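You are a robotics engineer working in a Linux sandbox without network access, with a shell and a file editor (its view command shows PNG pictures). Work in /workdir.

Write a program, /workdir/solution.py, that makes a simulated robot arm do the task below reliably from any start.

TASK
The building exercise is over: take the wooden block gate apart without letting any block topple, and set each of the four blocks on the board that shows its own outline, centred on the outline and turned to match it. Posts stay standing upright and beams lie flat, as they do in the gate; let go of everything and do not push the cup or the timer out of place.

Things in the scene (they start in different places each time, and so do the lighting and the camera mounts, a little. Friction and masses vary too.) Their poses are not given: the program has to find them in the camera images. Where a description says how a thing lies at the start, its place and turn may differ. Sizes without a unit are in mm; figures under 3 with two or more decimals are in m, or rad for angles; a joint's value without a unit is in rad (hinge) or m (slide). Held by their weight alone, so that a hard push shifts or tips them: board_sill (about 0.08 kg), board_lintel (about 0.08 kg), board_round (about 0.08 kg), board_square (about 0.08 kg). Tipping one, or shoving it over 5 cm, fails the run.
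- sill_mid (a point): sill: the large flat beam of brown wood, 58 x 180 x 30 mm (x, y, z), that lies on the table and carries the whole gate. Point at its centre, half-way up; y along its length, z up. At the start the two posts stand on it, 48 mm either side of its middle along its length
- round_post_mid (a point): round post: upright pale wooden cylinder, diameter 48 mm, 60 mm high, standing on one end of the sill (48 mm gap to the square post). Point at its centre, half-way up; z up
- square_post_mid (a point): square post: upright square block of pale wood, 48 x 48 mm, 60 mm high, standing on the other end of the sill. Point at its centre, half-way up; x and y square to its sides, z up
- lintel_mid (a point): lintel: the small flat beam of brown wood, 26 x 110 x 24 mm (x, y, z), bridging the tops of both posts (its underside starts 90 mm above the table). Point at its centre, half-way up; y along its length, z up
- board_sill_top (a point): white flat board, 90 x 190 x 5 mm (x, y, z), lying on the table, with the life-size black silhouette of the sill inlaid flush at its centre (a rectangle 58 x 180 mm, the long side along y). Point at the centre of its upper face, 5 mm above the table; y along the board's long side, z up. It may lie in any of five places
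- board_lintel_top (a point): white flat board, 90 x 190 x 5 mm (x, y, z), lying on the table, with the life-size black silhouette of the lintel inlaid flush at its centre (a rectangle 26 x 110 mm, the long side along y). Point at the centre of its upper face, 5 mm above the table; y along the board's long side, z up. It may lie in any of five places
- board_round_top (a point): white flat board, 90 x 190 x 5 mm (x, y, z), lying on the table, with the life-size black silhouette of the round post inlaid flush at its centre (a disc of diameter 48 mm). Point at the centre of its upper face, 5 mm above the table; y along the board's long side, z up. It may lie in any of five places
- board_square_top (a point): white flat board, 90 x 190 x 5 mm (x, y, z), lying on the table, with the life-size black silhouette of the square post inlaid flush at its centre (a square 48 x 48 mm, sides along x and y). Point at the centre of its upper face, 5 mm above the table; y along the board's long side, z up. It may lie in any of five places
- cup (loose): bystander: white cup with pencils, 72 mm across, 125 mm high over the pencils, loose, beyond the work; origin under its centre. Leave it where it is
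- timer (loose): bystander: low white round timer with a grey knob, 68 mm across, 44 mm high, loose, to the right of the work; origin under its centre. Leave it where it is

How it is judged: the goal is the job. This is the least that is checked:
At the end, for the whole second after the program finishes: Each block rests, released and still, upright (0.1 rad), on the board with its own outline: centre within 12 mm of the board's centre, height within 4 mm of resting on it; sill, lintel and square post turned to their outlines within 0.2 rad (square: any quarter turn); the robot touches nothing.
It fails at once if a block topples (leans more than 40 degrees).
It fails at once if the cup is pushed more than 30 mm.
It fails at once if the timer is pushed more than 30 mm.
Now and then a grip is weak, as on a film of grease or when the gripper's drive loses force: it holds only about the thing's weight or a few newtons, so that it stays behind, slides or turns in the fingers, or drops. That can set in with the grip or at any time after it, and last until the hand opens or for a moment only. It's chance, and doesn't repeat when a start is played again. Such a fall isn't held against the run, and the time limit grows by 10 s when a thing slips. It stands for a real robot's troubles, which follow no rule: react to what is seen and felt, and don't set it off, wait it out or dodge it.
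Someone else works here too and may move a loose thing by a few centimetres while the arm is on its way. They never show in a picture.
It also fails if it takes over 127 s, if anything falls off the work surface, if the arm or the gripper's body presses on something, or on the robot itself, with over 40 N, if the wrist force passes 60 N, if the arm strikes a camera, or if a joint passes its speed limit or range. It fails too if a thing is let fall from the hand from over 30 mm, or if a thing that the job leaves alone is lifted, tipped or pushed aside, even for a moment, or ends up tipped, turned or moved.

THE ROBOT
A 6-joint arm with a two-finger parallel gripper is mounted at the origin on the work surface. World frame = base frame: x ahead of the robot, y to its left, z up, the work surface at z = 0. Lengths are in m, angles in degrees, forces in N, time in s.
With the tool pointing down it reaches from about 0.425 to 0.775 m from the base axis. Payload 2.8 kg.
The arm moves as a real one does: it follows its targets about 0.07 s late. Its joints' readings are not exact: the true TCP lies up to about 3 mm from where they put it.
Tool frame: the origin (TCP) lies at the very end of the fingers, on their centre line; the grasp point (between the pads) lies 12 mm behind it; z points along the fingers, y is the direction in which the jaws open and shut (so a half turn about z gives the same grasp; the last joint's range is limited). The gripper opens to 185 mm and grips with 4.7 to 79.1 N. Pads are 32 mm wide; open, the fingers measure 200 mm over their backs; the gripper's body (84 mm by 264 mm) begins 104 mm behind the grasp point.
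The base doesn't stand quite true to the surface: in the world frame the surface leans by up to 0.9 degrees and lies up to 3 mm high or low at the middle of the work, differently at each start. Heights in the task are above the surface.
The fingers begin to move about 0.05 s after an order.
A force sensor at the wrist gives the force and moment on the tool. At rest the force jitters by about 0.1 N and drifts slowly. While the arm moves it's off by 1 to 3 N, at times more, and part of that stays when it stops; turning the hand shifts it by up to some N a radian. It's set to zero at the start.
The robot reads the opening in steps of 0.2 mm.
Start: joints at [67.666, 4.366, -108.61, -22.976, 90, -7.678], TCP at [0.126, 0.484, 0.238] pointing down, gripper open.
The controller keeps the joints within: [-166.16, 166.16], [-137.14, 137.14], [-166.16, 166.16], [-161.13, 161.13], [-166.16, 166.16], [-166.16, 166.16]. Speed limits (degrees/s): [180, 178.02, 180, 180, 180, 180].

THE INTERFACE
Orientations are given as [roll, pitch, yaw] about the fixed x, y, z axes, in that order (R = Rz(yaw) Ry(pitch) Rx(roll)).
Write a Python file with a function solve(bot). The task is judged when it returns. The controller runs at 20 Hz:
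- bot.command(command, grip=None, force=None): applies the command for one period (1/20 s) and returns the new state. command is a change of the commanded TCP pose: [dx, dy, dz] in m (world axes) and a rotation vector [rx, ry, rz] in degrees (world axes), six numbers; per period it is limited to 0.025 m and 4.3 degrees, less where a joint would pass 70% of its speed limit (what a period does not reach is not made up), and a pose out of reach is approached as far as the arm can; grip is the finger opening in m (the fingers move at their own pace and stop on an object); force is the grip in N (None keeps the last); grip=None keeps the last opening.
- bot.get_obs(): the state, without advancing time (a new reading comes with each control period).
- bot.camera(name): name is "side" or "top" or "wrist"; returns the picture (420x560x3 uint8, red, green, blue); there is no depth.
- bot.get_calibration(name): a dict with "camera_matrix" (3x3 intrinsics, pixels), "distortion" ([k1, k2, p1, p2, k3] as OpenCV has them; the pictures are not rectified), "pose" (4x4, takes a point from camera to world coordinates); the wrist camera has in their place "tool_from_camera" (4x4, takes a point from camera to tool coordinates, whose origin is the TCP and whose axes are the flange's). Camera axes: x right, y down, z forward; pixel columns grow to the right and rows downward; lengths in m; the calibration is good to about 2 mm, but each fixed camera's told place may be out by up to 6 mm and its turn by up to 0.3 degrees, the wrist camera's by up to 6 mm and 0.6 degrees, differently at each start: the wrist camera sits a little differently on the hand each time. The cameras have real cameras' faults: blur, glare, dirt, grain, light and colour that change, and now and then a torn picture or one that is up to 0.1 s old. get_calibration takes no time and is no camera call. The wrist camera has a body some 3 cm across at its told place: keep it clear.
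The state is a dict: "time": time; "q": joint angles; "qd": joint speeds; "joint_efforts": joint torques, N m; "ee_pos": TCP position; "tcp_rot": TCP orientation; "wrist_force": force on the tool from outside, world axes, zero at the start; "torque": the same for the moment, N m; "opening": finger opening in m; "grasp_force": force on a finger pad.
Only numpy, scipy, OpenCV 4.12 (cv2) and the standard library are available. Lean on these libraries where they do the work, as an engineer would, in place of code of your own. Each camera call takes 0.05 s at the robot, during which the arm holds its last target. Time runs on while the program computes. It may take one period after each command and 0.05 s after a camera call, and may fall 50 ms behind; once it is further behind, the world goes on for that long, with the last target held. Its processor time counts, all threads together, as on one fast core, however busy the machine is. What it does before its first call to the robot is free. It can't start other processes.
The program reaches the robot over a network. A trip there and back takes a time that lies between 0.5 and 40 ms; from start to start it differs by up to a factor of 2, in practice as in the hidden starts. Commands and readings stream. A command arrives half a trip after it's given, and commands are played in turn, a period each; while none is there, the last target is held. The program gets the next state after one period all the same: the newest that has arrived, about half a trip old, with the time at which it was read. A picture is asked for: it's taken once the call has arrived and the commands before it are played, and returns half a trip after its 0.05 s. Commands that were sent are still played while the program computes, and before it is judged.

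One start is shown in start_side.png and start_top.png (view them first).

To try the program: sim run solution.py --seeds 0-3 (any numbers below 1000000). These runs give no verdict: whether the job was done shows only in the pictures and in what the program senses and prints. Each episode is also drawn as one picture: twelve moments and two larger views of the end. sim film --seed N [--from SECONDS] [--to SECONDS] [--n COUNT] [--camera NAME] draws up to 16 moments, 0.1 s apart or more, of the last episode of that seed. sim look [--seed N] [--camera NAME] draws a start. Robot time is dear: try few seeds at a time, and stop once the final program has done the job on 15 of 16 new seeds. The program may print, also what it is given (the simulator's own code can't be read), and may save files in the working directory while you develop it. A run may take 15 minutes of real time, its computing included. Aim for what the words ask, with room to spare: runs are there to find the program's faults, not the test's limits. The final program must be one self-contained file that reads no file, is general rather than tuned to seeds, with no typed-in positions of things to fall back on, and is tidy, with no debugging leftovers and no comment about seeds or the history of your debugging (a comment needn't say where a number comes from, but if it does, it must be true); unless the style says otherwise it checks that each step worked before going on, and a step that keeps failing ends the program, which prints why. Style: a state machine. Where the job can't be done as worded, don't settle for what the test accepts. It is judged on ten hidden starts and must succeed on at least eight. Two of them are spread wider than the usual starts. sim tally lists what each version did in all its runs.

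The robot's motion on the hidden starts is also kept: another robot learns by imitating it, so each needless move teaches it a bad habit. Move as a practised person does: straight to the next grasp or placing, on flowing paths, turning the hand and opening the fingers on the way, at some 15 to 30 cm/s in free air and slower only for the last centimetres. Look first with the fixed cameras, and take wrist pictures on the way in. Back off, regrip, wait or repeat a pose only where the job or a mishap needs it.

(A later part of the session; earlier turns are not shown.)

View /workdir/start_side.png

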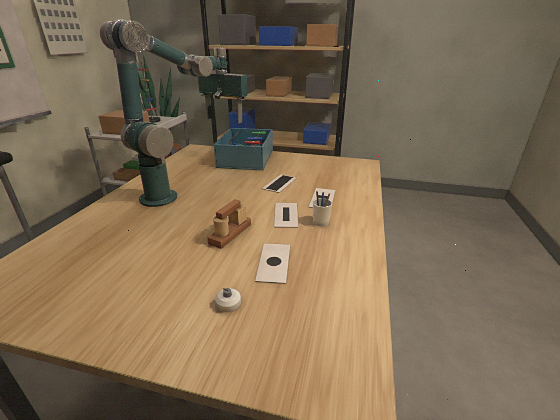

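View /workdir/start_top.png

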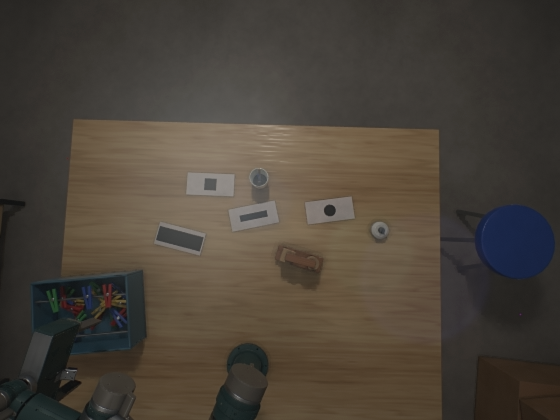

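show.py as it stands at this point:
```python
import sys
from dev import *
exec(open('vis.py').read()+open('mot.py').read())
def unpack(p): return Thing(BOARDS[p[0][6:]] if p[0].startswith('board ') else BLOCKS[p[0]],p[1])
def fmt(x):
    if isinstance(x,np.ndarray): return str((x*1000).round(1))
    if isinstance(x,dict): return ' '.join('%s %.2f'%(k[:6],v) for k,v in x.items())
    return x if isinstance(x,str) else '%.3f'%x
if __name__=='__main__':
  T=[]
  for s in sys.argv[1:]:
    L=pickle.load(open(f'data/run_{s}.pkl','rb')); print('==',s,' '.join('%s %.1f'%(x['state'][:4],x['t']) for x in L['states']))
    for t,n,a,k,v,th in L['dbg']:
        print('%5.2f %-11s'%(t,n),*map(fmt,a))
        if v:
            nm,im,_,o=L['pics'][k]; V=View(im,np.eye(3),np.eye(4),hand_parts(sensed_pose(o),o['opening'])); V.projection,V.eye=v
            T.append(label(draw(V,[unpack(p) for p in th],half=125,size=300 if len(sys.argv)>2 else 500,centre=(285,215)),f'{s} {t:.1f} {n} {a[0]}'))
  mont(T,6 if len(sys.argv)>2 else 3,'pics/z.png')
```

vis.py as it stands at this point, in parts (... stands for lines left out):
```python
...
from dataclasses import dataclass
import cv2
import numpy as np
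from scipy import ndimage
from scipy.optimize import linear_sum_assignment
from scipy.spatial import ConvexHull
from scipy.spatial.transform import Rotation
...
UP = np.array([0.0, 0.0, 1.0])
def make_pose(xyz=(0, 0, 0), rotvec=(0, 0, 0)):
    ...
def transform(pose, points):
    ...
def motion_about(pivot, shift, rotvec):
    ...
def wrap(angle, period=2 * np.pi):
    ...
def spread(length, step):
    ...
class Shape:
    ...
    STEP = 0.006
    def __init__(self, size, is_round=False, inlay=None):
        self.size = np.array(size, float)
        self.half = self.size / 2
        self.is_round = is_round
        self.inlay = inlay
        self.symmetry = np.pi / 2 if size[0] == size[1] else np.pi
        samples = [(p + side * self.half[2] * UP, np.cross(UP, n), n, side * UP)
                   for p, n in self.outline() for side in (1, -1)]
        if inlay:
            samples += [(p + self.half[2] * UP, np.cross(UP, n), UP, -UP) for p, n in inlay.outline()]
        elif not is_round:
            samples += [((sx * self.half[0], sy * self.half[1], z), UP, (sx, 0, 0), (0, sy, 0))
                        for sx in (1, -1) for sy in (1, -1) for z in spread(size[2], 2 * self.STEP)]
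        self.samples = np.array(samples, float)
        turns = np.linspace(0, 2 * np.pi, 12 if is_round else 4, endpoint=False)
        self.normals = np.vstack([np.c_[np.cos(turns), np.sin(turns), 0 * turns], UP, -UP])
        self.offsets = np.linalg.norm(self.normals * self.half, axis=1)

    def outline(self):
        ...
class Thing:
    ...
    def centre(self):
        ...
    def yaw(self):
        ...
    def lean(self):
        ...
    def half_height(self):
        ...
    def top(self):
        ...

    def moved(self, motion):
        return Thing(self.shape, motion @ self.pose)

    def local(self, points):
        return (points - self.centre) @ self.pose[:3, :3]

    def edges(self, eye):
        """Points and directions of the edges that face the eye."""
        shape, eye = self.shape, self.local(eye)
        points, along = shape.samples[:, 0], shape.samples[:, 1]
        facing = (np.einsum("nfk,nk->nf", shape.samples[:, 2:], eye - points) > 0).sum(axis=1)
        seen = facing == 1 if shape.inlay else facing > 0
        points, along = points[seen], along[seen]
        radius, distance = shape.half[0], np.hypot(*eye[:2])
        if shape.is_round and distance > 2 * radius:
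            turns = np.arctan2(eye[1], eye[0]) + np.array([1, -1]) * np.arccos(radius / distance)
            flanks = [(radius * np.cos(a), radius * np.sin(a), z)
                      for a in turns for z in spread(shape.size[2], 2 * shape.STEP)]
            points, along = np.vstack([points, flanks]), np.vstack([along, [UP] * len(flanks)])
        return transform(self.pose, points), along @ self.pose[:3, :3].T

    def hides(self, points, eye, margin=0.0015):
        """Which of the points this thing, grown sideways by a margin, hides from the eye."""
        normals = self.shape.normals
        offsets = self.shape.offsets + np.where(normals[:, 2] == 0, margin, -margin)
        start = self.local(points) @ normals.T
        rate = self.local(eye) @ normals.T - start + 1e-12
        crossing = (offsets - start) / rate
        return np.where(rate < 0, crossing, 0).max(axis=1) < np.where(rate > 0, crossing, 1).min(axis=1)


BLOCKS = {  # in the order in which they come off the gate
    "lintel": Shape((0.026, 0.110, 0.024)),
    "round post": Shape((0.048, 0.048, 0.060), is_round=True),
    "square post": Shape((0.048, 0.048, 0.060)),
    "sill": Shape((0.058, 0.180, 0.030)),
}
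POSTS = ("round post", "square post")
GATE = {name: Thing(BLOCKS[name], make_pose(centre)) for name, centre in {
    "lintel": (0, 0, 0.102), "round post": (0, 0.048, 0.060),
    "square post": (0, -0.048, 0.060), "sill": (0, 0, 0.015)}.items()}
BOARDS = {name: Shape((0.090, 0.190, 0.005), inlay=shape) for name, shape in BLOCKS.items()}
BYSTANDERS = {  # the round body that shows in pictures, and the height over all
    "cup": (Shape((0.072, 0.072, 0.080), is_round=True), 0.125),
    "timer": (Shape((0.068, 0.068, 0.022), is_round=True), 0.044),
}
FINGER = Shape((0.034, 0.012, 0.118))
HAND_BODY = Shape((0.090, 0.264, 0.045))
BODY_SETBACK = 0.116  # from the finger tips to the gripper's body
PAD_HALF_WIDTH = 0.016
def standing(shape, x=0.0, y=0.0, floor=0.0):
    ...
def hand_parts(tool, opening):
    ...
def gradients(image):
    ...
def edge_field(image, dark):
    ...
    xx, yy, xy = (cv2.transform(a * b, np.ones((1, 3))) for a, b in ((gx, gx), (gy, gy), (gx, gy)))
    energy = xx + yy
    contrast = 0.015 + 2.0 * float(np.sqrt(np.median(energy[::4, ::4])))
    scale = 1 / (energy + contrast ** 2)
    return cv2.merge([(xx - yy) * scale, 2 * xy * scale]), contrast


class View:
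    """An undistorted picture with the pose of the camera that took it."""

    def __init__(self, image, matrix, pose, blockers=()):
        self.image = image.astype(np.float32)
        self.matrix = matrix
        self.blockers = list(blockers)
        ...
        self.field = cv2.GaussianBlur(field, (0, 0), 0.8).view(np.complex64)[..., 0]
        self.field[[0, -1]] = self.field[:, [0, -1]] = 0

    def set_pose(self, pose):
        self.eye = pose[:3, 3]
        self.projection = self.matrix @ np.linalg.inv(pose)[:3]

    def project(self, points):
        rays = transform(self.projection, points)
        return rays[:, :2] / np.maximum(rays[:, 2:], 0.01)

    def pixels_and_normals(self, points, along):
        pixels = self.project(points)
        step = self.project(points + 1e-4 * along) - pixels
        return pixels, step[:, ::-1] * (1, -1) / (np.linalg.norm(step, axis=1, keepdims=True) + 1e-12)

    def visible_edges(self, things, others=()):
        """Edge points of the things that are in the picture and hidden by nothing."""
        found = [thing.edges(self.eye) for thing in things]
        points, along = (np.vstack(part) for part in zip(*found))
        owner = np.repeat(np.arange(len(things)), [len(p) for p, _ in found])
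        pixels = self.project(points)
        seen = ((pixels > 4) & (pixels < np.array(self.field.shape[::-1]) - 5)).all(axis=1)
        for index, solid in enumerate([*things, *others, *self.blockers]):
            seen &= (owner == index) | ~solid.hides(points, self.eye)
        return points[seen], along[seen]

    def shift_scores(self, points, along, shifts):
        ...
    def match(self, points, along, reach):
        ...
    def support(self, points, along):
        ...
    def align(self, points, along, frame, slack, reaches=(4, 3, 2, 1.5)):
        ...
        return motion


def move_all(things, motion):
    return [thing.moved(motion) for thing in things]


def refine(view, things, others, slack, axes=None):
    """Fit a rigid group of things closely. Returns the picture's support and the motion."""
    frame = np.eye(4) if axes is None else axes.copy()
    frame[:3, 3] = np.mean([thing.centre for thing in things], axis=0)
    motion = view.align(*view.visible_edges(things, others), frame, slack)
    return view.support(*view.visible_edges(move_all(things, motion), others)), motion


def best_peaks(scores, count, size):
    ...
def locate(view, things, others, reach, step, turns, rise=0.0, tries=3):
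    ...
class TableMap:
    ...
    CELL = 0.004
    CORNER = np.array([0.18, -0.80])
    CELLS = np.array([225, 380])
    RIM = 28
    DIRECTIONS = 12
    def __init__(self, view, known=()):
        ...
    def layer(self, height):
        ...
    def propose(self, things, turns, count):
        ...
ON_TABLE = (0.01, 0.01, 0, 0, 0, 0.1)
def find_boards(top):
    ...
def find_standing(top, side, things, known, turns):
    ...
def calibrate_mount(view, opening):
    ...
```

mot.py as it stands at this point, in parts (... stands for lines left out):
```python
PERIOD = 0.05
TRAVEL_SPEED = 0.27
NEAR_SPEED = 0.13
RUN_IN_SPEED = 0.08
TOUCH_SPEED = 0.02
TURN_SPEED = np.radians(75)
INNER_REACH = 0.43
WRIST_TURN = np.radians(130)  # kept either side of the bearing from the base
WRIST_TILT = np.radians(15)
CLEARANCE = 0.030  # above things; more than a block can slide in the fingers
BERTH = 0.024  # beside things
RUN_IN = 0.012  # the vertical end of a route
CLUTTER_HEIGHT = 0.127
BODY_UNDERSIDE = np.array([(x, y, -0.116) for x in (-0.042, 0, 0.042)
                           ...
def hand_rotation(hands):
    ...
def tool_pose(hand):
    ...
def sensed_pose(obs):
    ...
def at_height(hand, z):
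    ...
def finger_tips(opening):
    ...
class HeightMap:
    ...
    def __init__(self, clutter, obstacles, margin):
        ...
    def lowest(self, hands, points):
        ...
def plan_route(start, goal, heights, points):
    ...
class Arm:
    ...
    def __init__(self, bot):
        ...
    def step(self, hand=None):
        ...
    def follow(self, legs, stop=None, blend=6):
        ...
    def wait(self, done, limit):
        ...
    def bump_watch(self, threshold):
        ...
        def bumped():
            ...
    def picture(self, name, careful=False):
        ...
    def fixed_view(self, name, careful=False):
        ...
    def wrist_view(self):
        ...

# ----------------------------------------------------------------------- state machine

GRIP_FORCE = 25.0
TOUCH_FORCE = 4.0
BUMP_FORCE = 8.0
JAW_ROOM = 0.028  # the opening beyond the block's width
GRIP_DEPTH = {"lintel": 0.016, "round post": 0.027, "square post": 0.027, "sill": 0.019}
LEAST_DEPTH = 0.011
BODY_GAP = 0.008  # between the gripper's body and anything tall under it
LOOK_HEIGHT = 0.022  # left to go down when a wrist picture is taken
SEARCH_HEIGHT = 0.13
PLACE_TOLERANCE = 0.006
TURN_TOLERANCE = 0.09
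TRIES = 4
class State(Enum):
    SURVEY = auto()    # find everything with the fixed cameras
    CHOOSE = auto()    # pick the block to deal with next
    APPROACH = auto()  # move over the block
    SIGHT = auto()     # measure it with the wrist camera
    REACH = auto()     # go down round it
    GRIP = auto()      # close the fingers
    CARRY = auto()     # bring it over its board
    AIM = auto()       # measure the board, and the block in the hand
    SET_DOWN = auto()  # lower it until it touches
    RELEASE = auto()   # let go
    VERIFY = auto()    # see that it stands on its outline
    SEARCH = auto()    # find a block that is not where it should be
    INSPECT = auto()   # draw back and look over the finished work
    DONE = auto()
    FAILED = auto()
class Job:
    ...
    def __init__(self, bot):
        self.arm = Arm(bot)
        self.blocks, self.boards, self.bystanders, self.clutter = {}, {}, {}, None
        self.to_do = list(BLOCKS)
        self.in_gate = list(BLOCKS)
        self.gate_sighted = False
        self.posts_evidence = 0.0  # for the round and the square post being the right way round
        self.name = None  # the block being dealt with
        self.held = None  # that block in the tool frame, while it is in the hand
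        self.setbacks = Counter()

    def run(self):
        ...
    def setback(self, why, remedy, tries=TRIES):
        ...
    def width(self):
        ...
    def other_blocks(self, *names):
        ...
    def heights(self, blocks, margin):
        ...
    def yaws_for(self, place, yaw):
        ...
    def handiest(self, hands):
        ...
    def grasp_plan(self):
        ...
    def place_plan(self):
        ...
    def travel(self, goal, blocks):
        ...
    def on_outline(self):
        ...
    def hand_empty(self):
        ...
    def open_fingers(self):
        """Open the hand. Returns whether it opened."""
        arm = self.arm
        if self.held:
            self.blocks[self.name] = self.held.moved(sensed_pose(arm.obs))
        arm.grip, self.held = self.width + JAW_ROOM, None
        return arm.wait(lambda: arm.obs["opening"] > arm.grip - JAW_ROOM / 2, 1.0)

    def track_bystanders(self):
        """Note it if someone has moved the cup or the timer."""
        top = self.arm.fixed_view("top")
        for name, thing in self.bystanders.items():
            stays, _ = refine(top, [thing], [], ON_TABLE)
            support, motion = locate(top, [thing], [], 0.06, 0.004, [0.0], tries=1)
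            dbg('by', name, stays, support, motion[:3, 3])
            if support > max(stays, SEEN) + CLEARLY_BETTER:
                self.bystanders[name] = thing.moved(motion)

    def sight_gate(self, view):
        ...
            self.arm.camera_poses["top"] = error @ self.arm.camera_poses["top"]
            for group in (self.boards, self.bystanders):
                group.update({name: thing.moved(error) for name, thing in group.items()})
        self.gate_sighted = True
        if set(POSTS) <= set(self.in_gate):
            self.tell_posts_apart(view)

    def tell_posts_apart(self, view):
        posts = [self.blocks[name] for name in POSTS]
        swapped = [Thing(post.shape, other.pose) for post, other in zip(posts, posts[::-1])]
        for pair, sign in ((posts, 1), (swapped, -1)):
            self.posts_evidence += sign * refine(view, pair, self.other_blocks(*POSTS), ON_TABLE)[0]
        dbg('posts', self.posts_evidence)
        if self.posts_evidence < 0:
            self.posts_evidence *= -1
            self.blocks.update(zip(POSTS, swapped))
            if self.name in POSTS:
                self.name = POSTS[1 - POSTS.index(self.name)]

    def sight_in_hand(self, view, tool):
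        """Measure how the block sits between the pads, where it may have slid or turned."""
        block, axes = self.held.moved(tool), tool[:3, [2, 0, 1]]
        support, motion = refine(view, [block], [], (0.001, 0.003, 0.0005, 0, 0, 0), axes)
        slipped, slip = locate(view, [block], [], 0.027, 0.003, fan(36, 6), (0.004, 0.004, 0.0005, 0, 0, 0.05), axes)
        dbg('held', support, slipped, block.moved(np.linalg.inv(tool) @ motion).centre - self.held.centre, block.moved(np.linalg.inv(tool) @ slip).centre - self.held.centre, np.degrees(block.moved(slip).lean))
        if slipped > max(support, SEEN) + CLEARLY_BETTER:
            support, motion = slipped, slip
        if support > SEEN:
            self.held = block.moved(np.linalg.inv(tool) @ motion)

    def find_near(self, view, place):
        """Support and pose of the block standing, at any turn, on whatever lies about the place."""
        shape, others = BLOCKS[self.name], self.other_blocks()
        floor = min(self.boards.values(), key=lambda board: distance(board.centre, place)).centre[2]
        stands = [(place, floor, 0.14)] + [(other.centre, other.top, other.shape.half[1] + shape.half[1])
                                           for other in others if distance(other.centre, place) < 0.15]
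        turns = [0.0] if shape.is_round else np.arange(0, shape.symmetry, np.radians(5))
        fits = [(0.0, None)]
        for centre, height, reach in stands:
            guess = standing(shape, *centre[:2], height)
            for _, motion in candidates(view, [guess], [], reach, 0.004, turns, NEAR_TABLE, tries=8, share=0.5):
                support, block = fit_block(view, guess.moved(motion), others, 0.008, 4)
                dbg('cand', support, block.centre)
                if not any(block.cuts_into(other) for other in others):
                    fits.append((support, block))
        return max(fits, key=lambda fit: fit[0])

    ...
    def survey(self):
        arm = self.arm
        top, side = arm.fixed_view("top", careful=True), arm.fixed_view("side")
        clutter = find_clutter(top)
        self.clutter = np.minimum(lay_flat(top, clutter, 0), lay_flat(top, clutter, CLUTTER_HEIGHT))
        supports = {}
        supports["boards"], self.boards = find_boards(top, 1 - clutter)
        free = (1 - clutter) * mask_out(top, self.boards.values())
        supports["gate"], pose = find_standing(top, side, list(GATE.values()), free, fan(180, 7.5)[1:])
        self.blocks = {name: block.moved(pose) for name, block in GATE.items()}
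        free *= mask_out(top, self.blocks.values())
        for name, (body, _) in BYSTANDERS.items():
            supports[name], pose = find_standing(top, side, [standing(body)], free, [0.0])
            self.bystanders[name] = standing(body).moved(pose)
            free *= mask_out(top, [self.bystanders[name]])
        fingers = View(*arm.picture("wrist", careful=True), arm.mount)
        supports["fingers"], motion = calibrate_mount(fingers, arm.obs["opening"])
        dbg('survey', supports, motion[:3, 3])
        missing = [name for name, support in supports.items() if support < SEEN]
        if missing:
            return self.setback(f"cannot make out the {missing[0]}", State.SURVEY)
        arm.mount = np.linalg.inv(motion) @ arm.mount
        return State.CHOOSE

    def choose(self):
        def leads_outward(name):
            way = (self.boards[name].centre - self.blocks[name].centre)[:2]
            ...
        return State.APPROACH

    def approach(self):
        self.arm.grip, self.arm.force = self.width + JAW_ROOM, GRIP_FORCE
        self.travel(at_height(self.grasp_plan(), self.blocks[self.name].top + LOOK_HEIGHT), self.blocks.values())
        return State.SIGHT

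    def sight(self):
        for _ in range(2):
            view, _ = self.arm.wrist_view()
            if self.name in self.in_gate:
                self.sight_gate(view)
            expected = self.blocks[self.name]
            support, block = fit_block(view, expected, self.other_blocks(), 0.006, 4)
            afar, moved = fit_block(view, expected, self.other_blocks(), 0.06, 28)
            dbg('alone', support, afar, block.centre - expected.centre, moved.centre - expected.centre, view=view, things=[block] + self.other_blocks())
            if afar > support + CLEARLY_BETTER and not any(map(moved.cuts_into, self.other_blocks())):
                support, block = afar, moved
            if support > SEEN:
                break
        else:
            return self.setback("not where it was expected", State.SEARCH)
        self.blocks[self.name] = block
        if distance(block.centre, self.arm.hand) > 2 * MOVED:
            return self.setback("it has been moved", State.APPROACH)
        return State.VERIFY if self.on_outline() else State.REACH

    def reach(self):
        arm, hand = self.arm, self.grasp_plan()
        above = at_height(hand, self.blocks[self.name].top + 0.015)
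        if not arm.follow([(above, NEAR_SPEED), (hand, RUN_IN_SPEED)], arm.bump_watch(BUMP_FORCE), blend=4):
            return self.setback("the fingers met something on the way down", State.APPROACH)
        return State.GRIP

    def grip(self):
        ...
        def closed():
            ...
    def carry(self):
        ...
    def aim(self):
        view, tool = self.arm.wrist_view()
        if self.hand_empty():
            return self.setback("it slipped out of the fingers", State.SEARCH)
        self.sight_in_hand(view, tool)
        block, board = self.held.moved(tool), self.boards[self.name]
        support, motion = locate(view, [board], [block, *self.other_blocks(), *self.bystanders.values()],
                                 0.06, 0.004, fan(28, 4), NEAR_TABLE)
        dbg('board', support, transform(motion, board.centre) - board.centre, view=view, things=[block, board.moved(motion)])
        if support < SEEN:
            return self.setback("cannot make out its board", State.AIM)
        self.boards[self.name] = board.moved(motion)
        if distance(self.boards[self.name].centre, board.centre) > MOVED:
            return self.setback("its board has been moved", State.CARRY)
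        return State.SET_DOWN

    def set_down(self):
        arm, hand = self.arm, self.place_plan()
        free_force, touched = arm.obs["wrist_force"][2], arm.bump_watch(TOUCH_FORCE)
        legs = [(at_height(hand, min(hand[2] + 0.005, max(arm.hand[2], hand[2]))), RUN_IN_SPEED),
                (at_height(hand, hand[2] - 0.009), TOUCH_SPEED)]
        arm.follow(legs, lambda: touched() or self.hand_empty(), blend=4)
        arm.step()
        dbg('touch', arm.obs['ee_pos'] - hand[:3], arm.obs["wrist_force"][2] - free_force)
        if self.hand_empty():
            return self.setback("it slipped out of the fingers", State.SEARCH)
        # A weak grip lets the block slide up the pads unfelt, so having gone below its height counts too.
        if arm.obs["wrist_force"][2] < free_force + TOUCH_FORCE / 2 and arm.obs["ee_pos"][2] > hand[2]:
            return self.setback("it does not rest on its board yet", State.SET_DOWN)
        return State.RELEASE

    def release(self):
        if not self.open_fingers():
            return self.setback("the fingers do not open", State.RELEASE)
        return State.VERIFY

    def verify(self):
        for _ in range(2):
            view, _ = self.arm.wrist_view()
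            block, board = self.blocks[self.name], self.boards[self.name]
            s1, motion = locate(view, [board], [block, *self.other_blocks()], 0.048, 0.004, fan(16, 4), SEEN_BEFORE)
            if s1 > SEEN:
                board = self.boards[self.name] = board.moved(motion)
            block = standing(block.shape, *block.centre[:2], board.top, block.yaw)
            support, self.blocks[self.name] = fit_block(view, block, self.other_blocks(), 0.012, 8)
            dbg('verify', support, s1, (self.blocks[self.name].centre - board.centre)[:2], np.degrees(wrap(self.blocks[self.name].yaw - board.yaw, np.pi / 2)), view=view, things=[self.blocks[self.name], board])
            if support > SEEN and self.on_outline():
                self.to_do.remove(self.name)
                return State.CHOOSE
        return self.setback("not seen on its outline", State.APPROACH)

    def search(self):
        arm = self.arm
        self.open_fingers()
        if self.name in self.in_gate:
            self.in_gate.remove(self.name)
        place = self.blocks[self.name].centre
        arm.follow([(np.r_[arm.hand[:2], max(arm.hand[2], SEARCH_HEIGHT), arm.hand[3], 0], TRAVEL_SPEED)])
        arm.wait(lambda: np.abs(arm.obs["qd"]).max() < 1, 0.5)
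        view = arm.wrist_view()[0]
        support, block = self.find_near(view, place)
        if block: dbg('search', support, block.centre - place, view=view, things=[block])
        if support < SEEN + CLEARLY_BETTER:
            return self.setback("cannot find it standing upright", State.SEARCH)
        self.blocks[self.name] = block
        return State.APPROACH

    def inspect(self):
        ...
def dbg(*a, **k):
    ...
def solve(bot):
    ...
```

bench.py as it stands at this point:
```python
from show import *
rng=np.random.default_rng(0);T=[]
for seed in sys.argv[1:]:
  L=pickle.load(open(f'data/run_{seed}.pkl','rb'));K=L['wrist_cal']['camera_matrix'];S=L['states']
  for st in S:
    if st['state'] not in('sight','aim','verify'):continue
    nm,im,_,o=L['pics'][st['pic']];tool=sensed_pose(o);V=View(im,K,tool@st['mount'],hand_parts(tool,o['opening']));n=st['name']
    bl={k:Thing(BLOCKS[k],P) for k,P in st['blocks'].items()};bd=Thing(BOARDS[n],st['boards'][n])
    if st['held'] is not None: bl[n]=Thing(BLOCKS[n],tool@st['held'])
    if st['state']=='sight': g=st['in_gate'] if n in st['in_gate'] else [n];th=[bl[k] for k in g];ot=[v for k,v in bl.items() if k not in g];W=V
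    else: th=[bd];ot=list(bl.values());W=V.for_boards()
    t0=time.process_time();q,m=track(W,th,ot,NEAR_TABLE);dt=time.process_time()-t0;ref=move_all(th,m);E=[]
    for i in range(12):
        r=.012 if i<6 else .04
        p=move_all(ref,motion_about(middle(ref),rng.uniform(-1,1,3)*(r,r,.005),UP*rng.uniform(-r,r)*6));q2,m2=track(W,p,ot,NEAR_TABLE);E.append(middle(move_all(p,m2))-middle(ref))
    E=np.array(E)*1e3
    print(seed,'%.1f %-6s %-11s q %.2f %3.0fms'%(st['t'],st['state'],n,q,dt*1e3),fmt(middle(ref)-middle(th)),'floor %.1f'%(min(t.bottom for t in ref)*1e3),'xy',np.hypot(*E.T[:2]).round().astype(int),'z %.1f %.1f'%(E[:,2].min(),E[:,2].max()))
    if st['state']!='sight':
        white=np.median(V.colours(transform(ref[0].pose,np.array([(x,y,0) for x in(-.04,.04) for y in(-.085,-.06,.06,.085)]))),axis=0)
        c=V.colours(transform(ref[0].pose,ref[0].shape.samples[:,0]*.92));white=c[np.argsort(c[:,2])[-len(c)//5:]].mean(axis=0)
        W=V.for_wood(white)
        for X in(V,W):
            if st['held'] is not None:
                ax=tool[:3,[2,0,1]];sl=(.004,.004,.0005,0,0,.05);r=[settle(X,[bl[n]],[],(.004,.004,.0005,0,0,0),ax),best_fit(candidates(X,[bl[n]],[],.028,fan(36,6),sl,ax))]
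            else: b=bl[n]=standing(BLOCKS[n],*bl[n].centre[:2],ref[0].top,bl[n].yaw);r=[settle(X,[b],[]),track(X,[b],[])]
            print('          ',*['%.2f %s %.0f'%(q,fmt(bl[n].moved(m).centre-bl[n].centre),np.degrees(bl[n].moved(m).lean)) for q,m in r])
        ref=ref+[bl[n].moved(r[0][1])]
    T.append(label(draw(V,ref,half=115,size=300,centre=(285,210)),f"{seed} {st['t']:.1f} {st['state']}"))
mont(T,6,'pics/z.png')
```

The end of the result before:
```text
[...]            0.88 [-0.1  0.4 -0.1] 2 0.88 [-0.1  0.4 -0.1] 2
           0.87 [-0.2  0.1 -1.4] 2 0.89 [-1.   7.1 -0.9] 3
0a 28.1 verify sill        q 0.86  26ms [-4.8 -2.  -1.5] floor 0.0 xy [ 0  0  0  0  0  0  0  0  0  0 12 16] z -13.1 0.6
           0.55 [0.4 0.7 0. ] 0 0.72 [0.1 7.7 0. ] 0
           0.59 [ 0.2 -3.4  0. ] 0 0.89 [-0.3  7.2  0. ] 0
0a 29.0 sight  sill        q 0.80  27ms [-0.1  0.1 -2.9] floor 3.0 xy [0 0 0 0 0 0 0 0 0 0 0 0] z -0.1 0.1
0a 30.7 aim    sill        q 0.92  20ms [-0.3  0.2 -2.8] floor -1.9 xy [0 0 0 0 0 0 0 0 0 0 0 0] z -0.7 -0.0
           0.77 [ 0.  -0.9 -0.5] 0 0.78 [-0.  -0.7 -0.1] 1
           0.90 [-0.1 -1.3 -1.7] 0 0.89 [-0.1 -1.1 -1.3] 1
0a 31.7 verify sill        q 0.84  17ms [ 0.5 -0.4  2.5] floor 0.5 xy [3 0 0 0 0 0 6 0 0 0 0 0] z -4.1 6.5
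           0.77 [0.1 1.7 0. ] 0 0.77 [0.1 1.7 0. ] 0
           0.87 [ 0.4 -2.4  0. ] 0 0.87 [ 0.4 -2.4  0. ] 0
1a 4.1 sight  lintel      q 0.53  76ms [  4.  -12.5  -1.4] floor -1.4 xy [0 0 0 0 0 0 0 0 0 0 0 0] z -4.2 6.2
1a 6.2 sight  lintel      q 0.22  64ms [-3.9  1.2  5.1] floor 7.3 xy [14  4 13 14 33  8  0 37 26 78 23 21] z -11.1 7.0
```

```bash
cd /workdir; cat > t4.py <<'E'
from show import *
import glob
L=pickle.load(open('data/run_0a.pkl','rb'));S=L['states']
v=[s for s in S if s['state']=='verify'][0];a=[s for s in S if s['state']=='aim']
im=L['pics'][a[4]['pic']][1].astype(np.float32);w=im[150,330];print(w)
wood=(im[...,0]-im[...,2]*w[0]/w[2]+40).clip(0,255).astype(np.uint8)
mont([cv2.resize(x,None,fx=1.4,fy=1.4) for x in[L['pics'][a[0]['pic']][1],L['pics'][v['pic']][1],im.astype(np.uint8),cv2.merge([wood]*3)]],2,'pics/z.png')
E
python3 t4.py
```

View /workdir/pics/z.png

```text
[255. 201. 161.]
```

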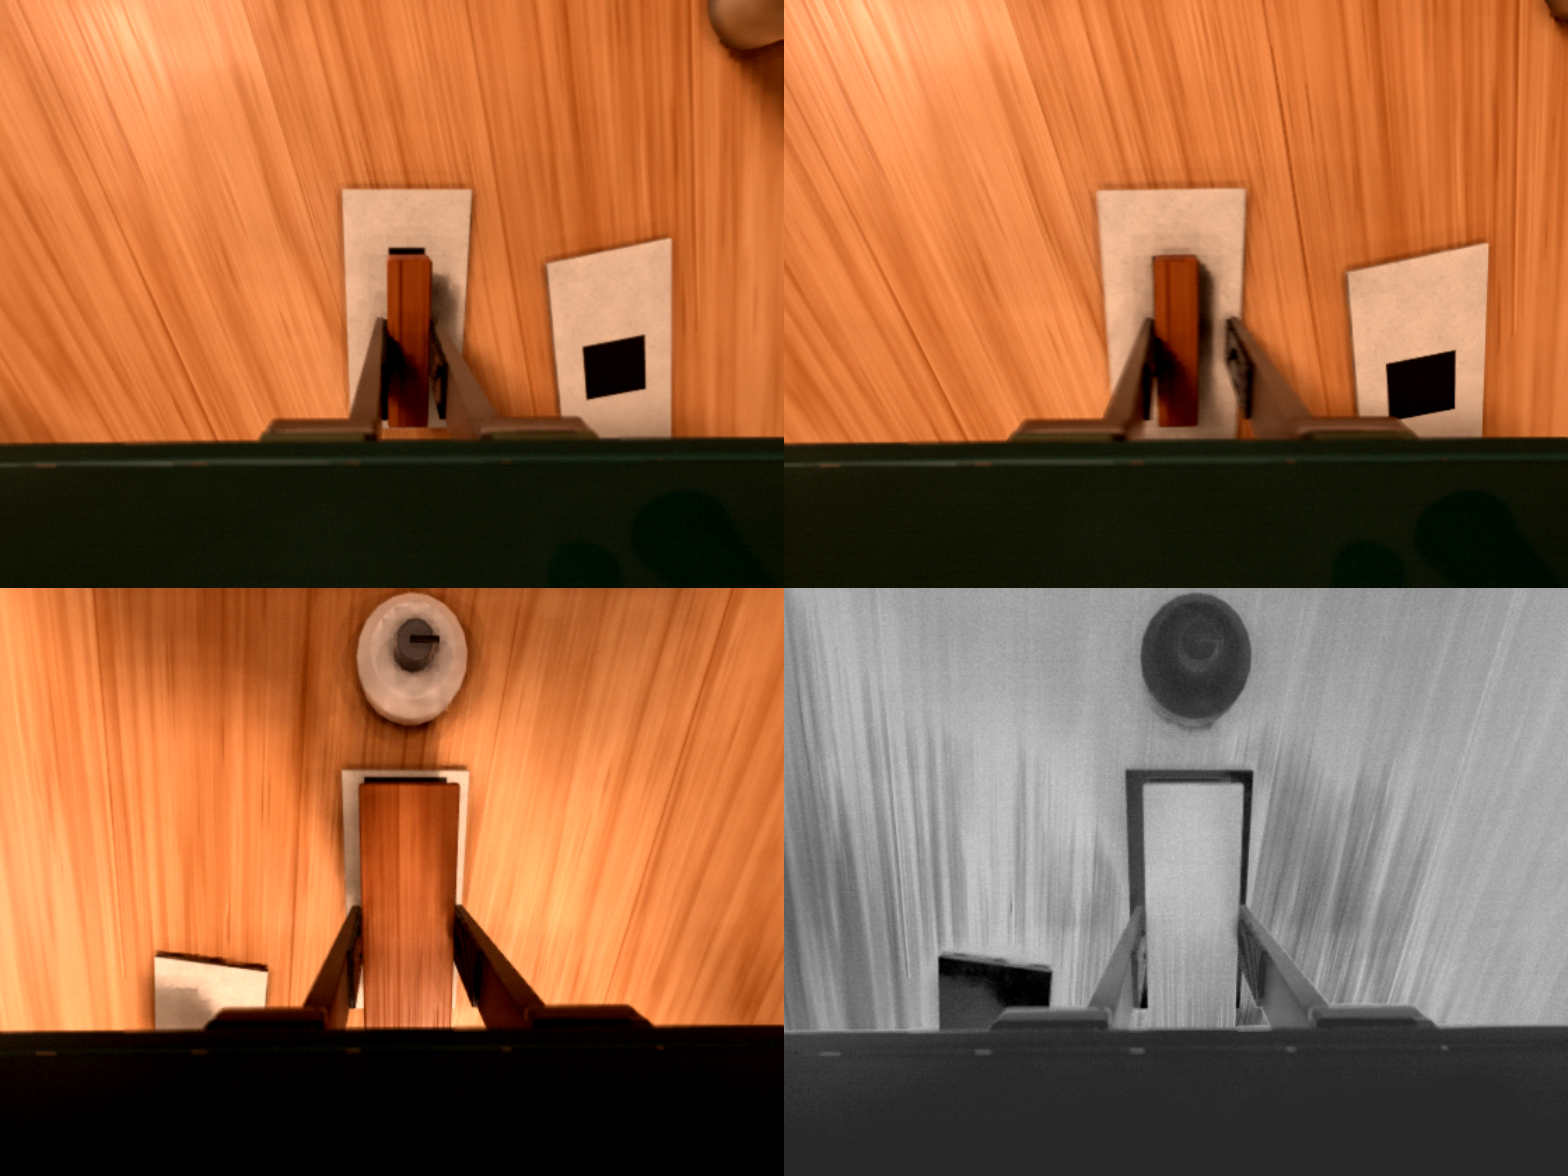

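```bash
cd /workdir; python3 - <<'E'
def rep(s,a,b):
    assert a in s,a
    return s.replace(a,b)
def cut(s,a,b,new):
    i=s.index(a);j=s.index(b,i);return s[:i]+new+s[j:]
s=open('vis.py').read()
s=cut(s,'    def edges(self, eye):','    def hides(','''    def edges(self, eye, outline_only=False):
        """Points and directions of the edges that face the eye, all running the same way round."""
        shape, eye = self.shape, self.local(eye)
        samples = shape.samples
        facing = (np.einsum("nfk,nk->nf", samples[:, 2:], eye - samples[:, 0]) > 0).sum(axis=1)
        samples = samples[facing == 1 if outline_only or shape.inlay else facing > 0]
        radius, away = shape.half[0], np.hypot(*eye[:2])
        if shape.is_round and away > 2 * radius:
            turns = np.arctan2(eye[1], eye[0]) + np.array([1, -1]) * np.arccos(radius / away)
            flanks = [(radius * n + z * UP, UP, n, n) for n in np.c_[np.cos(turns), np.sin(turns), 0 * turns]
                      for z in spread(shape.size[2], 2 * shape.STEP)]
            samples = np.vstack([samples, flanks])
        points, along, outward = samples[:, 0], samples[:, 1], samples[:, 2] + samples[:, 3]
        along = along * np.copysign(1, (np.cross(along, eye - points) * outward).sum(axis=1, keepdims=True))
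        return transform(self.pose, points), along @ self.pose[:3, :3].T

''')
s=rep(s,"np.cross(UP, n), UP, -UP) for p, n in inlay.outline()]","np.cross(UP, n), UP, -UP - 0.01 * n) for p, n in inlay.outline()]")
s=rep(s,"        if inlay:\n","        if inlay:  # like the knife edge of a hole in the upper face\n")
s=cut(s,'class Edges:','class View:','''class Edges:
    """The edges of an image: its change per pixel relative to the local light level.

    In an image of one channel an edge also has a sign: its normal points to the bright side.
    """

    def __init__(self, image, level):
        self.signed = image.ndim == 2
        self.span = 2 * np.pi if self.signed else np.pi
        dark = 2.0 + 0.2 * float(level[::4, ::4].mean())
        level = cv2.blur(level, (13, 13)) + dark
        smooth = cv2.GaussianBlur(image, (3, 3), 0.6)
        self.gx, self.gy = (cv2.Scharr(smooth, cv2.CV_32F, dx, 1 - dx, scale=1 / 32) / level for dx in (1, 0))
        xx, yy, xy = (product if self.signed else cv2.transform(product, np.full((1, 3), 1 / 3))
                      for product in (self.gx ** 2, self.gy ** 2, self.gx * self.gy))
        energy = xx + yy
        self.contrast = 0.008 + 2.0 * float(np.sqrt(np.median(energy[::4, ::4])))  # stands out from the grain
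        scale = 2 / (energy + cv2.dilate(energy, np.ones((3, 3))) + 2 * self.contrast ** 2)
        self.cosine, self.sine = (xx - yy) * scale, 2 * xy * scale  # of twice the normal's angle

    @cached_property
    def sharp(self):
        """Edge strength from 0 to 1, one map for each direction of the normal."""
        maps = np.empty((DIRECTIONS, *self.sine.shape), np.float32)
        for layer, a in zip(maps, np.linspace(0, self.span, DIRECTIONS, endpoint=False)):
            np.maximum(cv2.addWeighted(self.cosine, np.cos(2 * a), self.sine, np.sin(2 * a), 0), 0, out=layer)
            if self.signed:
                layer *= cv2.addWeighted(self.gx, np.cos(a), self.gy, np.sin(a), 0) > 0
        return maps

    @cached_property
    def wide(self):
        """The same, widened for a search in coarse steps."""
        return cv2.dilate(self.sharp.reshape(-1, self.sine.shape[1]), np.ones((3, 3))).reshape(self.sharp.shape)


def direction_index(angle, span=np.pi):
    return np.round(angle * DIRECTIONS / span).astype(np.int32) % DIRECTIONS


''')
s=rep(s,"thing.edges(self.eye) for","thing.edges(self.eye, self.edges.signed) for")
s=rep(s,"normals[:, 0])) * (rows","normals[:, 0]), self.edges.span) * (rows")
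s=rep(s,"        across = np.sqrt(np.mean((gx * nx + gy * ny) ** 2, axis=2))\n","        across = gx * nx + gy * ny\n        across = across[..., 0] if self.edges.signed else np.sqrt(np.mean(across ** 2, axis=2))\n")
s=cut(s,'    def for_wood(','    def project(','''    def for_wood(self, board):
        """This view in a tone that is zero for the board's white and black, and bright for wood."""
        rim = self.project(transform(board.pose, 0.92 * board.shape.samples[:, 0]))
        colours = cv2.remap(self.image, np.float32([rim]), None, cv2.INTER_LINEAR)[0]
        white = 1 + colours[np.argsort(-colours[:, 2])[:len(colours) // 5]].mean(axis=0)
        red, _, blue = cv2.split(self.image)
        return View(self.image, self.matrix, self.pose, self.blockers, (red - blue * (white[0] / white[2]), red))

''')
s=cut(s,'    def colours(','    def pixels_and_normals(','')
s=rep(s,"    scores = scan(view, view.edges.sharp, points, along, pivot, shifts, rotvecs)\n","    scores = scan(view, view.edges.sharp, points, along, pivot, shifts, rotvecs)\n    scores -= 3 * np.linalg.norm(shifts, axis=1)  # of like matches, the nearest\n")
s=rep(s,"if stayed[0] > CERTAIN:","if stayed[0] > (CERTAIN if len(things) == 1 else CERTAIN - 2 * CLEARLY_BETTER):")
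s=rep(s,"SEEN_BEFORE = (0.01, 0.01, 0.001, 0, 0, 0.1)\n","IN_HAND = (0.004, 0.004, 0.0005, 0, 0, 0)\nSLIPPED = (0.004, 0.004, 0.0005, 0, 0, 0.05)\n")
s=rep(s,"def refine(",'''def shift_of(things, motion):
    return transform(motion, middle(things)) - middle(things)


def refine(''')
s=rep(s,"away = distance(transform(moved[1], middle(things)), middle(things))","away = np.hypot(*shift_of(things, moved[1])[:2])")
open('vis.py','w').write(s)

s=open('mot.py').read()
s=rep(s,'"lintel": 0.016, "round post": 0.027, "square post": 0.027, "sill": 0.019','"lintel": 0.013, "round post": 0.026, "square post": 0.026, "sill": 0.018')
s=rep(s,"        self.gate_sighted = False\n","        self.levels = []  # weighted measurements of the table's height\n        self.plane = np.zeros(3)  # its height and slopes at the middle of the boards\n")
s=cut(s,'    def track_bystanders(','    def tell_posts_apart(','''    def move_scene(self, motion_of):
        for group in (self.blocks, self.boards, self.bystanders):
            group.update({name: thing.moved(motion_of(thing)) for name, thing in group.items()})

    def note_level(self, view, things, motion, doubt):
        """Take a fit's height as a measurement of the table's, and set the scene on the updated plane.

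        Returns the fitted things, moved along the line of sight to that plane.
        """
        def terms(place):
            return np.r_[1, (place - self.work_centre)[:2]]

        things = move_all(things, motion)
        place, height = middle(things), min(thing.bottom for thing in things)
        self.levels.append(np.r_[terms(place), height] / doubt)
        rows = np.vstack([self.levels, np.eye(3, 4) / np.c_[[0.003, 0.01, 0.01]]])
        plane = np.linalg.lstsq(rows[:, :3], rows[:, 3], rcond=None)[0]
        self.move_scene(lambda thing: make_pose(terms(thing.centre) @ (plane - self.plane) * UP))
        self.plane = plane
        sight_line = view.eye - place
        dbg('level', np.array([height, terms(place) @ plane]))
        return move_all(things, make_pose((terms(place) @ plane - height) * sight_line / sight_line[2]))

    def track_bystanders(self):
        """Note it if someone has moved the cup or the timer."""
        top = self.arm.fixed_view("top")
        for name, thing in self.bystanders.items():
            support, motion = track(top, [thing], [])
            if support > SEEN + CLEARLY_BETTER and np.linalg.norm(shift_of([thing], motion)) > BERTH / 2:
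                dbg('by', name, support, shift_of([thing], motion))
                self.bystanders[name] = thing.moved(motion)

    def sight_gate(self, view):
        """Fit what is left of the gate as a whole. Returns whether it was seen."""
        things, first = [self.blocks[name] for name in self.in_gate], not self.levels
        support, motion = track(view, things, self.other_blocks(*self.in_gate), NEAR_TABLE)
        dbg('gate', support, shift_of(things, motion))
        if support < SEEN:
            return False
        error = make_pose(shift_of(things, motion) * (1, 1, 0))
        if first and np.linalg.norm(error[:3, 3]) < MOVED:  # the survey's error, shared by all that it found
            self.move_scene(lambda thing: error)
            self.arm.camera_poses = {name: error @ pose for name, pose in self.arm.camera_poses.items()}
        self.blocks.update(zip(self.in_gate, self.note_level(view, things, motion, 0.002)))
        if set(POSTS) <= set(self.in_gate):
            self.tell_posts_apart(view)
        return True

''')
s=rep(s,"        self.levels = []","        self.work_centre = None\n        self.levels = []")
s=rep(s,"at the middle of the boards","at work_centre")
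s=cut(s,'    def sight_in_hand(','    # States','''    def sight_block(self):
        """Fit the block in a wrist picture. Returns whether it was seen."""
        view, _ = self.arm.wrist_view()
        in_gate = self.name in self.in_gate
        seen = in_gate and len(self.in_gate) > 1 and self.sight_gate(view)
        block, others = self.blocks[self.name], self.other_blocks()
        support, motion = track(view, [block], others, ON_TABLE if in_gate else NEAR_TABLE)
        dbg('alone', support, shift_of([block], motion), view=view, things=[block.moved(motion)] + others)
        if support > SEEN + seen * 2 * CLEARLY_BETTER and not any(map(block.moved(motion).cuts_into, others)):
            self.blocks[self.name], seen = block.moved(motion), True
        return seen

    def sight_board(self, view, block):
        """Fit the board, which the block partly hides. Returns whether it was seen."""
        board = self.boards[self.name]
        covered = block.shape.half[1] > 0.07  # too much of it to tell its height
        support, motion = track(view.for_boards(), [board], [block, *self.other_blocks(), *self.bystanders.values()],
                                ON_TABLE if covered else NEAR_TABLE)
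        dbg('board', support, shift_of([board], motion))
        if support < SEEN:
            return False
        self.boards[self.name] = board.moved(motion) if covered else self.note_level(view, [board], motion, 0.001)[0]
        return True

    def sight_in_hand(self, view, tool):
        """Measure how the block sits between the pads, where it may have slid or turned."""
        block, axes = self.held.moved(tool), tool[:3, [2, 0, 1]]
        support, motion = settle(view, [block], [], IN_HAND, axes)
        if support < CERTAIN:
            slipped = best_fit(candidates(view, [block], [], 0.028, fan(36, 6), SLIPPED, axes))
            dbg('slip?', support, slipped[0], np.degrees(block.moved(slipped[1]).lean))
            if slipped[0] > max(support, SEEN) + CLEARLY_BETTER:
                support, motion = slipped
        dbg('held', support, block.moved(np.linalg.inv(tool) @ motion).centre - self.held.centre, view=view, things=[block.moved(motion), self.boards[self.name]])
        if support > SEEN + CLEARLY_BETTER:
            self.held = block.moved(np.linalg.inv(tool) @ motion)

    def find_near(self, views, place):
        """Support and pose of the block standing, at any turn, on whatever lies about the place."""
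        shape, others = BLOCKS[self.name], self.other_blocks()
        floor = min(self.boards.values(), key=lambda board: distance(board.centre, place)).centre[2]
        stands = [(place, floor, 0.11)] + [(other.centre, other.top, other.shape.half[1] + shape.half[1] / 2)
                                           for other in others if distance(other.centre, place) < 0.13]
        turns = [0.0] if shape.is_round else np.arange(0, shape.symmetry, np.radians(5))
        fits = []
        for (centre, height, reach), view in product(stands, views):
            guess = standing(shape, *centre[:2], height)
            for support, motion in candidates(view.unblocked(), [guess], [], reach, turns, count=3):
                block = guess.moved(motion)
                if support > SEEN - CLEARLY_BETTER and not any(map(block.cuts_into, others)):
                    supports = sorted(settle(other_view, [block], others)[0] for other_view in views)
                    dbg('cand', np.array(supports), block.centre)
                    fits.append((np.average(supports, weights=(1, 2, 1)), block))
        return best_fit(fits)

''')
s=rep(s,"candidates(view.unblocked(),","candidates(view,")
s=rep(s,"        arm.mount = np.linalg.inv(motion) @ arm.mount\n","""        arm.mount = np.linalg.inv(motion) @ arm.mount
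        boards = list(self.boards.values())
        _, motion = best_fit(candidates(side, boards, self.blocks.values(), 0.024, [0.0], count=1))
        arm.camera_poses["side"] = np.linalg.inv(motion) @ side.pose  # now agrees with the top camera
        self.work_centre = middle(boards)
""")
s=cut(s,'    def sight(self):','    def reach(','''    def sight(self):
        if not (self.sight_block() or self.sight_block()):
            # The wrist picture may be too dark; the side camera can tell whether the block is still there.
            support, _ = settle(self.arm.fixed_view("side"), [self.blocks[self.name]], self.other_blocks())
            dbg('side', support)
            if support < SEEN + CLEARLY_BETTER:
                return self.setback("not where it was expected", State.SEARCH)
        if distance(self.blocks[self.name].centre, self.arm.hand) > 2 * MOVED:
            return self.setback("it has been moved", State.APPROACH)
        return State.VERIFY if self.on_outline() else State.REACH

''')
s=cut(s,'        self.sight_in_hand(view, tool)\n','    def set_down(','''        expected = self.boards[self.name]
        if not self.sight_board(view, self.held.moved(tool)):
            return self.setback("cannot make out its board", State.AIM)
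        if distance(self.boards[self.name].centre, expected.centre) > MOVED:
            return self.setback("its board has been moved", State.CARRY)
        self.sight_in_hand(view.for_wood(self.boards[self.name]), tool)
        return State.SET_DOWN

''')
s=rep(s,'''State.SET_DOWN)
        return State.RELEASE''','''State.SET_DOWN)
        # Stop pressing, or the opening fingers would sink and drag the board.
        arm.step(at_height(arm.hand, max(arm.obs["ee_pos"][2], hand[2] - 0.003)))
        return State.RELEASE''')
s=rep(s,"hand[2] - 0.009","hand[2] - 0.008")
s=cut(s,'    def verify(','    def search(','''    def verify(self):
        for _ in range(2):
            view, _ = self.arm.wrist_view()
            self.sight_board(view, self.blocks[self.name])
            block, board = self.blocks[self.name], self.boards[self.name]
            block = standing(block.shape, *block.centre[:2], board.top, block.yaw)
            support, motion = track(view.for_wood(board), [block], [], reach=0.02, degrees=12)
            if support < SEEN + CLEARLY_BETTER:  # in poor light wood shows no colour
                support, motion = track(view, [block], [], reach=0.02, degrees=12)
            self.blocks[self.name] = block.moved(motion)
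            dbg('verify', support, (self.blocks[self.name].centre - board.centre)[:2], np.degrees(wrap(self.blocks[self.name].yaw - board.yaw, np.pi / 2)), view=view, things=[self.blocks[self.name], board])
            if support > SEEN and self.on_outline():
                self.to_do.remove(self.name)
                return State.CHOOSE
        return self.setback("not seen on its outline", State.APPROACH)

''')
s=cut(s,'        arm.follow([(np.r_[arm.hand[:2], max(arm.hand[2], SEARCH','        if support < SEEN + CLEARLY_BETTER:\n            return self.setback("cannot find','''        arm.grip = SEARCH_OPENING
        arm.follow([(np.r_[arm.hand[:2], max(arm.hand[2], SEARCH_HEIGHT), arm.hand[3], 0], TRAVEL_SPEED)])
        arm.wait(lambda: np.abs(arm.obs["qd"]).max() < 1, 0.5)
        views = arm.wrist_view()[0], arm.fixed_view("top"), arm.fixed_view("side")
        support, block = self.find_near(views, place)
        if support: dbg('search', support, block.centre - place, view=views[0], things=[block])
'''.replace("        arm.grip = SEARCH_OPENING\n",""))
open('mot.py','w').write(s)
s=open('vis.py').read().replace("from functools import cached_property\n","from functools import cached_property\nfrom itertools import product\n");open('vis.py','w').write(s)
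s=open('bench.py').read()
s='\n'.join(l for l in s.split('\n') if 'V.colours' not in l).replace('for_wood(white)','for_wood(ref[0])');open('bench.py','w').write(s)
E
export OPENBLAS_NUM_THREADS=1; python3 bench.py 0a 1a
```

```text
0a 3.3 sight  lintel      q 0.61  42ms [-5.3 -5.6  2.4] floor 2.4 xy [1 1 1 1 1 1 1 1 1 1 1 1] z -4.0 3.6
0a 6.4 aim    lintel      q 0.80  20ms [1.4 0.9 2.1] floor 2.1 xy [0 0 0 0 0 0 0 0 0 0 0 0] z -0.4 0.0
           0.78 [0.6 0.8 5.7] 0 0.80 [0.5 0.8 5.2] 1
           0.67 [0.5 0.9 4.7] 0 0.66 [0.6 1.  3.4] 2
0a 7.5 verify lintel      q 0.82  56ms [-9.   2.6  3.2] floor 4.6 xy [0 0 0 0 0 0 0 0 0 0 0 0] z -0.1 0.3
           0.44 [-0.6  1.3  0. ] 0 0.54 [-8.   5.8  0. ] 0
           0.33 [1.  0.1 0. ] 0 0.59 [-8.8  2.4  0. ] 0
0a 9.8 sight  square post q 0.64  25ms [ 1.7 -0.4  5.1] floor 4.5 xy [0 0 0 0 0 0 0 0 2 0 0 0] z 0.0 1.1
0a 13.2 aim    square post q 0.95  23ms [1.9 0.7 2.7] floor 2.7 xy [0 0 0 0 0 0 0 0 0 0 0 0] z -0.1 0.0
           0.75 [0.2 0.5 2.8] 0 0.75 [0.2 0.5 2.9] 0
           0.83 [0.1 0.9 3.6] 0 0.85 [0.1 0.3 2.4] 1
0a 14.5 verify square post q 0.94  22ms [-0.5  0.6  0.6] floor 2.8 xy [0 0 0 0 0 0 0 0 0 0 0 0] z -0.3 0.0
           0.61 [-0.7  1.9  0. ] 0 0.61 [-0.7  1.9  0. ] 0
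           0.79 [0.1 1.  0. ] 0 0.79 [0.1 1.  0. ] 0
0a 17.1 sight  round post  q 0.70  31ms [-0.9  0.4  1.4] floor 2.1 xy [0 0 0 0 0 0 0 0 0 0 0 0] z -0.1 0.2
0a 19.7 aim    round post  q 0.93  21ms [ 2.  -2.5  6.4] floor 6.4 xy [0 0 0 0 0 0 0 0 0 0 0 0] z -0.1 0.0
           0.69 [0.2 0.9 3.4] 0 0.69 [0.2 1.  2.9] 1
           0.78 [0.2 0.2 2.3] 0 0.79 [0.2 1.1 4.4] 1
0a 20.8 verify round post  q 0.93  20ms [0.1 0.3 1.1] floor 7.0 xy [0 0 0 0 0 0 0 0 0 0 0 0] z -1.7 0.1
           0.72 [0.4 1.7 0. ] 0 0.72 [0.4 1.7 0. ] 0
           0.79 [0.4 1.8 0. ] 0 0.79 [0.4 1.8 0. ] 0
0a 22.9 sight  sill        q 0.79  21ms [-2.6  1.4  0.8] floor 1.7 xy [ 2  2 11  0  2  0  0  2  0  0  0  2] z -1.4 6.6
0a 26.9 aim    sill        q 0.92  16ms [ 1.9  2.3 -0.3] floor -0.3 xy [ 0  0  0  0  0  0  0  0  0 30  0  0] z -5.8 0.1
           0.76 [ 0.1 -1.  -2.5] 0 0.88 [ 0.9 -8.5 -1.5] 3
           0.83 [ 0.  -1.8 -3.9] 0 0.90 [-0.1 -1.3 -2.4] 3
0a 27.0 aim    sill        q 0.78  18ms [1.7 2.3 0.1] floor 0.1 xy [ 0  0  0  0  0  0  0 31  0  0  0  0] z -1.1 0.1
           0.88 [-0.1  0.4 -0.2] 2 0.88 [-0.1  0.4 -0.1] 2
           0.54 [-0.5  3.3 -1. ] 2 0.89 [-1.   7.1 -0.9] 2
0a 28.1 verify sill        q 0.86  17ms [-4.8 -2.  -1.4] floor 0.2 xy [0 0 0 0 0 0 0 0 0 0 0 0] z 0.2 0.6
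           0.55 [0.3 0.7 0. ] 0 0.72 [0.1 7.7 0. ] 0
           0.23 [0.  0.7 0. ] 0 0.88 [-0.2  7.2  0. ] 0
0a 29.0 sight  sill        q 0.80  24ms [-0.1  0.1 -2.9] floor 3.0 xy [0 0 0 0 0 0 0 0 0 0 0 0] z -0.0 0.1
0a 30.7 aim    sill        q 0.92  18ms [-0.3  0.2 -3. ] floor -2.1 xy [ 0  0  0  0  2  0 22  0  0  0  0 21] z -13.0 3.0
           0.77 [ 0.  -0.9 -0.4] 0 0.78 [-0.  -0.7  0.1] 1
           0.89 [-0.1 -1.3 -1.5] 0 0.88 [-0.1 -1.1 -0.9] 1
0a 31.7 verify sill        q 0.84  21ms [ 0.5 -0.4  2.5] floor 0.5 xy [0 0 0 0 0 0 0 0 0 0 0 0] z -0.3 0.0
           0.77 [0.1 1.7 0. ] 0 0.77 [0.1 1.7 0. ] 0
           0.41 [0.1 1.3 0. ] 0 0.91 [-0.5  7.   0. ] 0
1a 4.1 sight  lintel      q 0.53  65ms [  4.  -12.5  -1.4] floor -1.4 xy [0 0 0 0 0 0 0 0 0 0 0 0] z -4.6 5.6
1a 6.2 sight  lintel      q 0.22  50ms [-3.9  1.2  5.1] floor 7.3 xy [47  0  7 14 19  8  0 39 28 24 23 28] z -3.9 8.2
```

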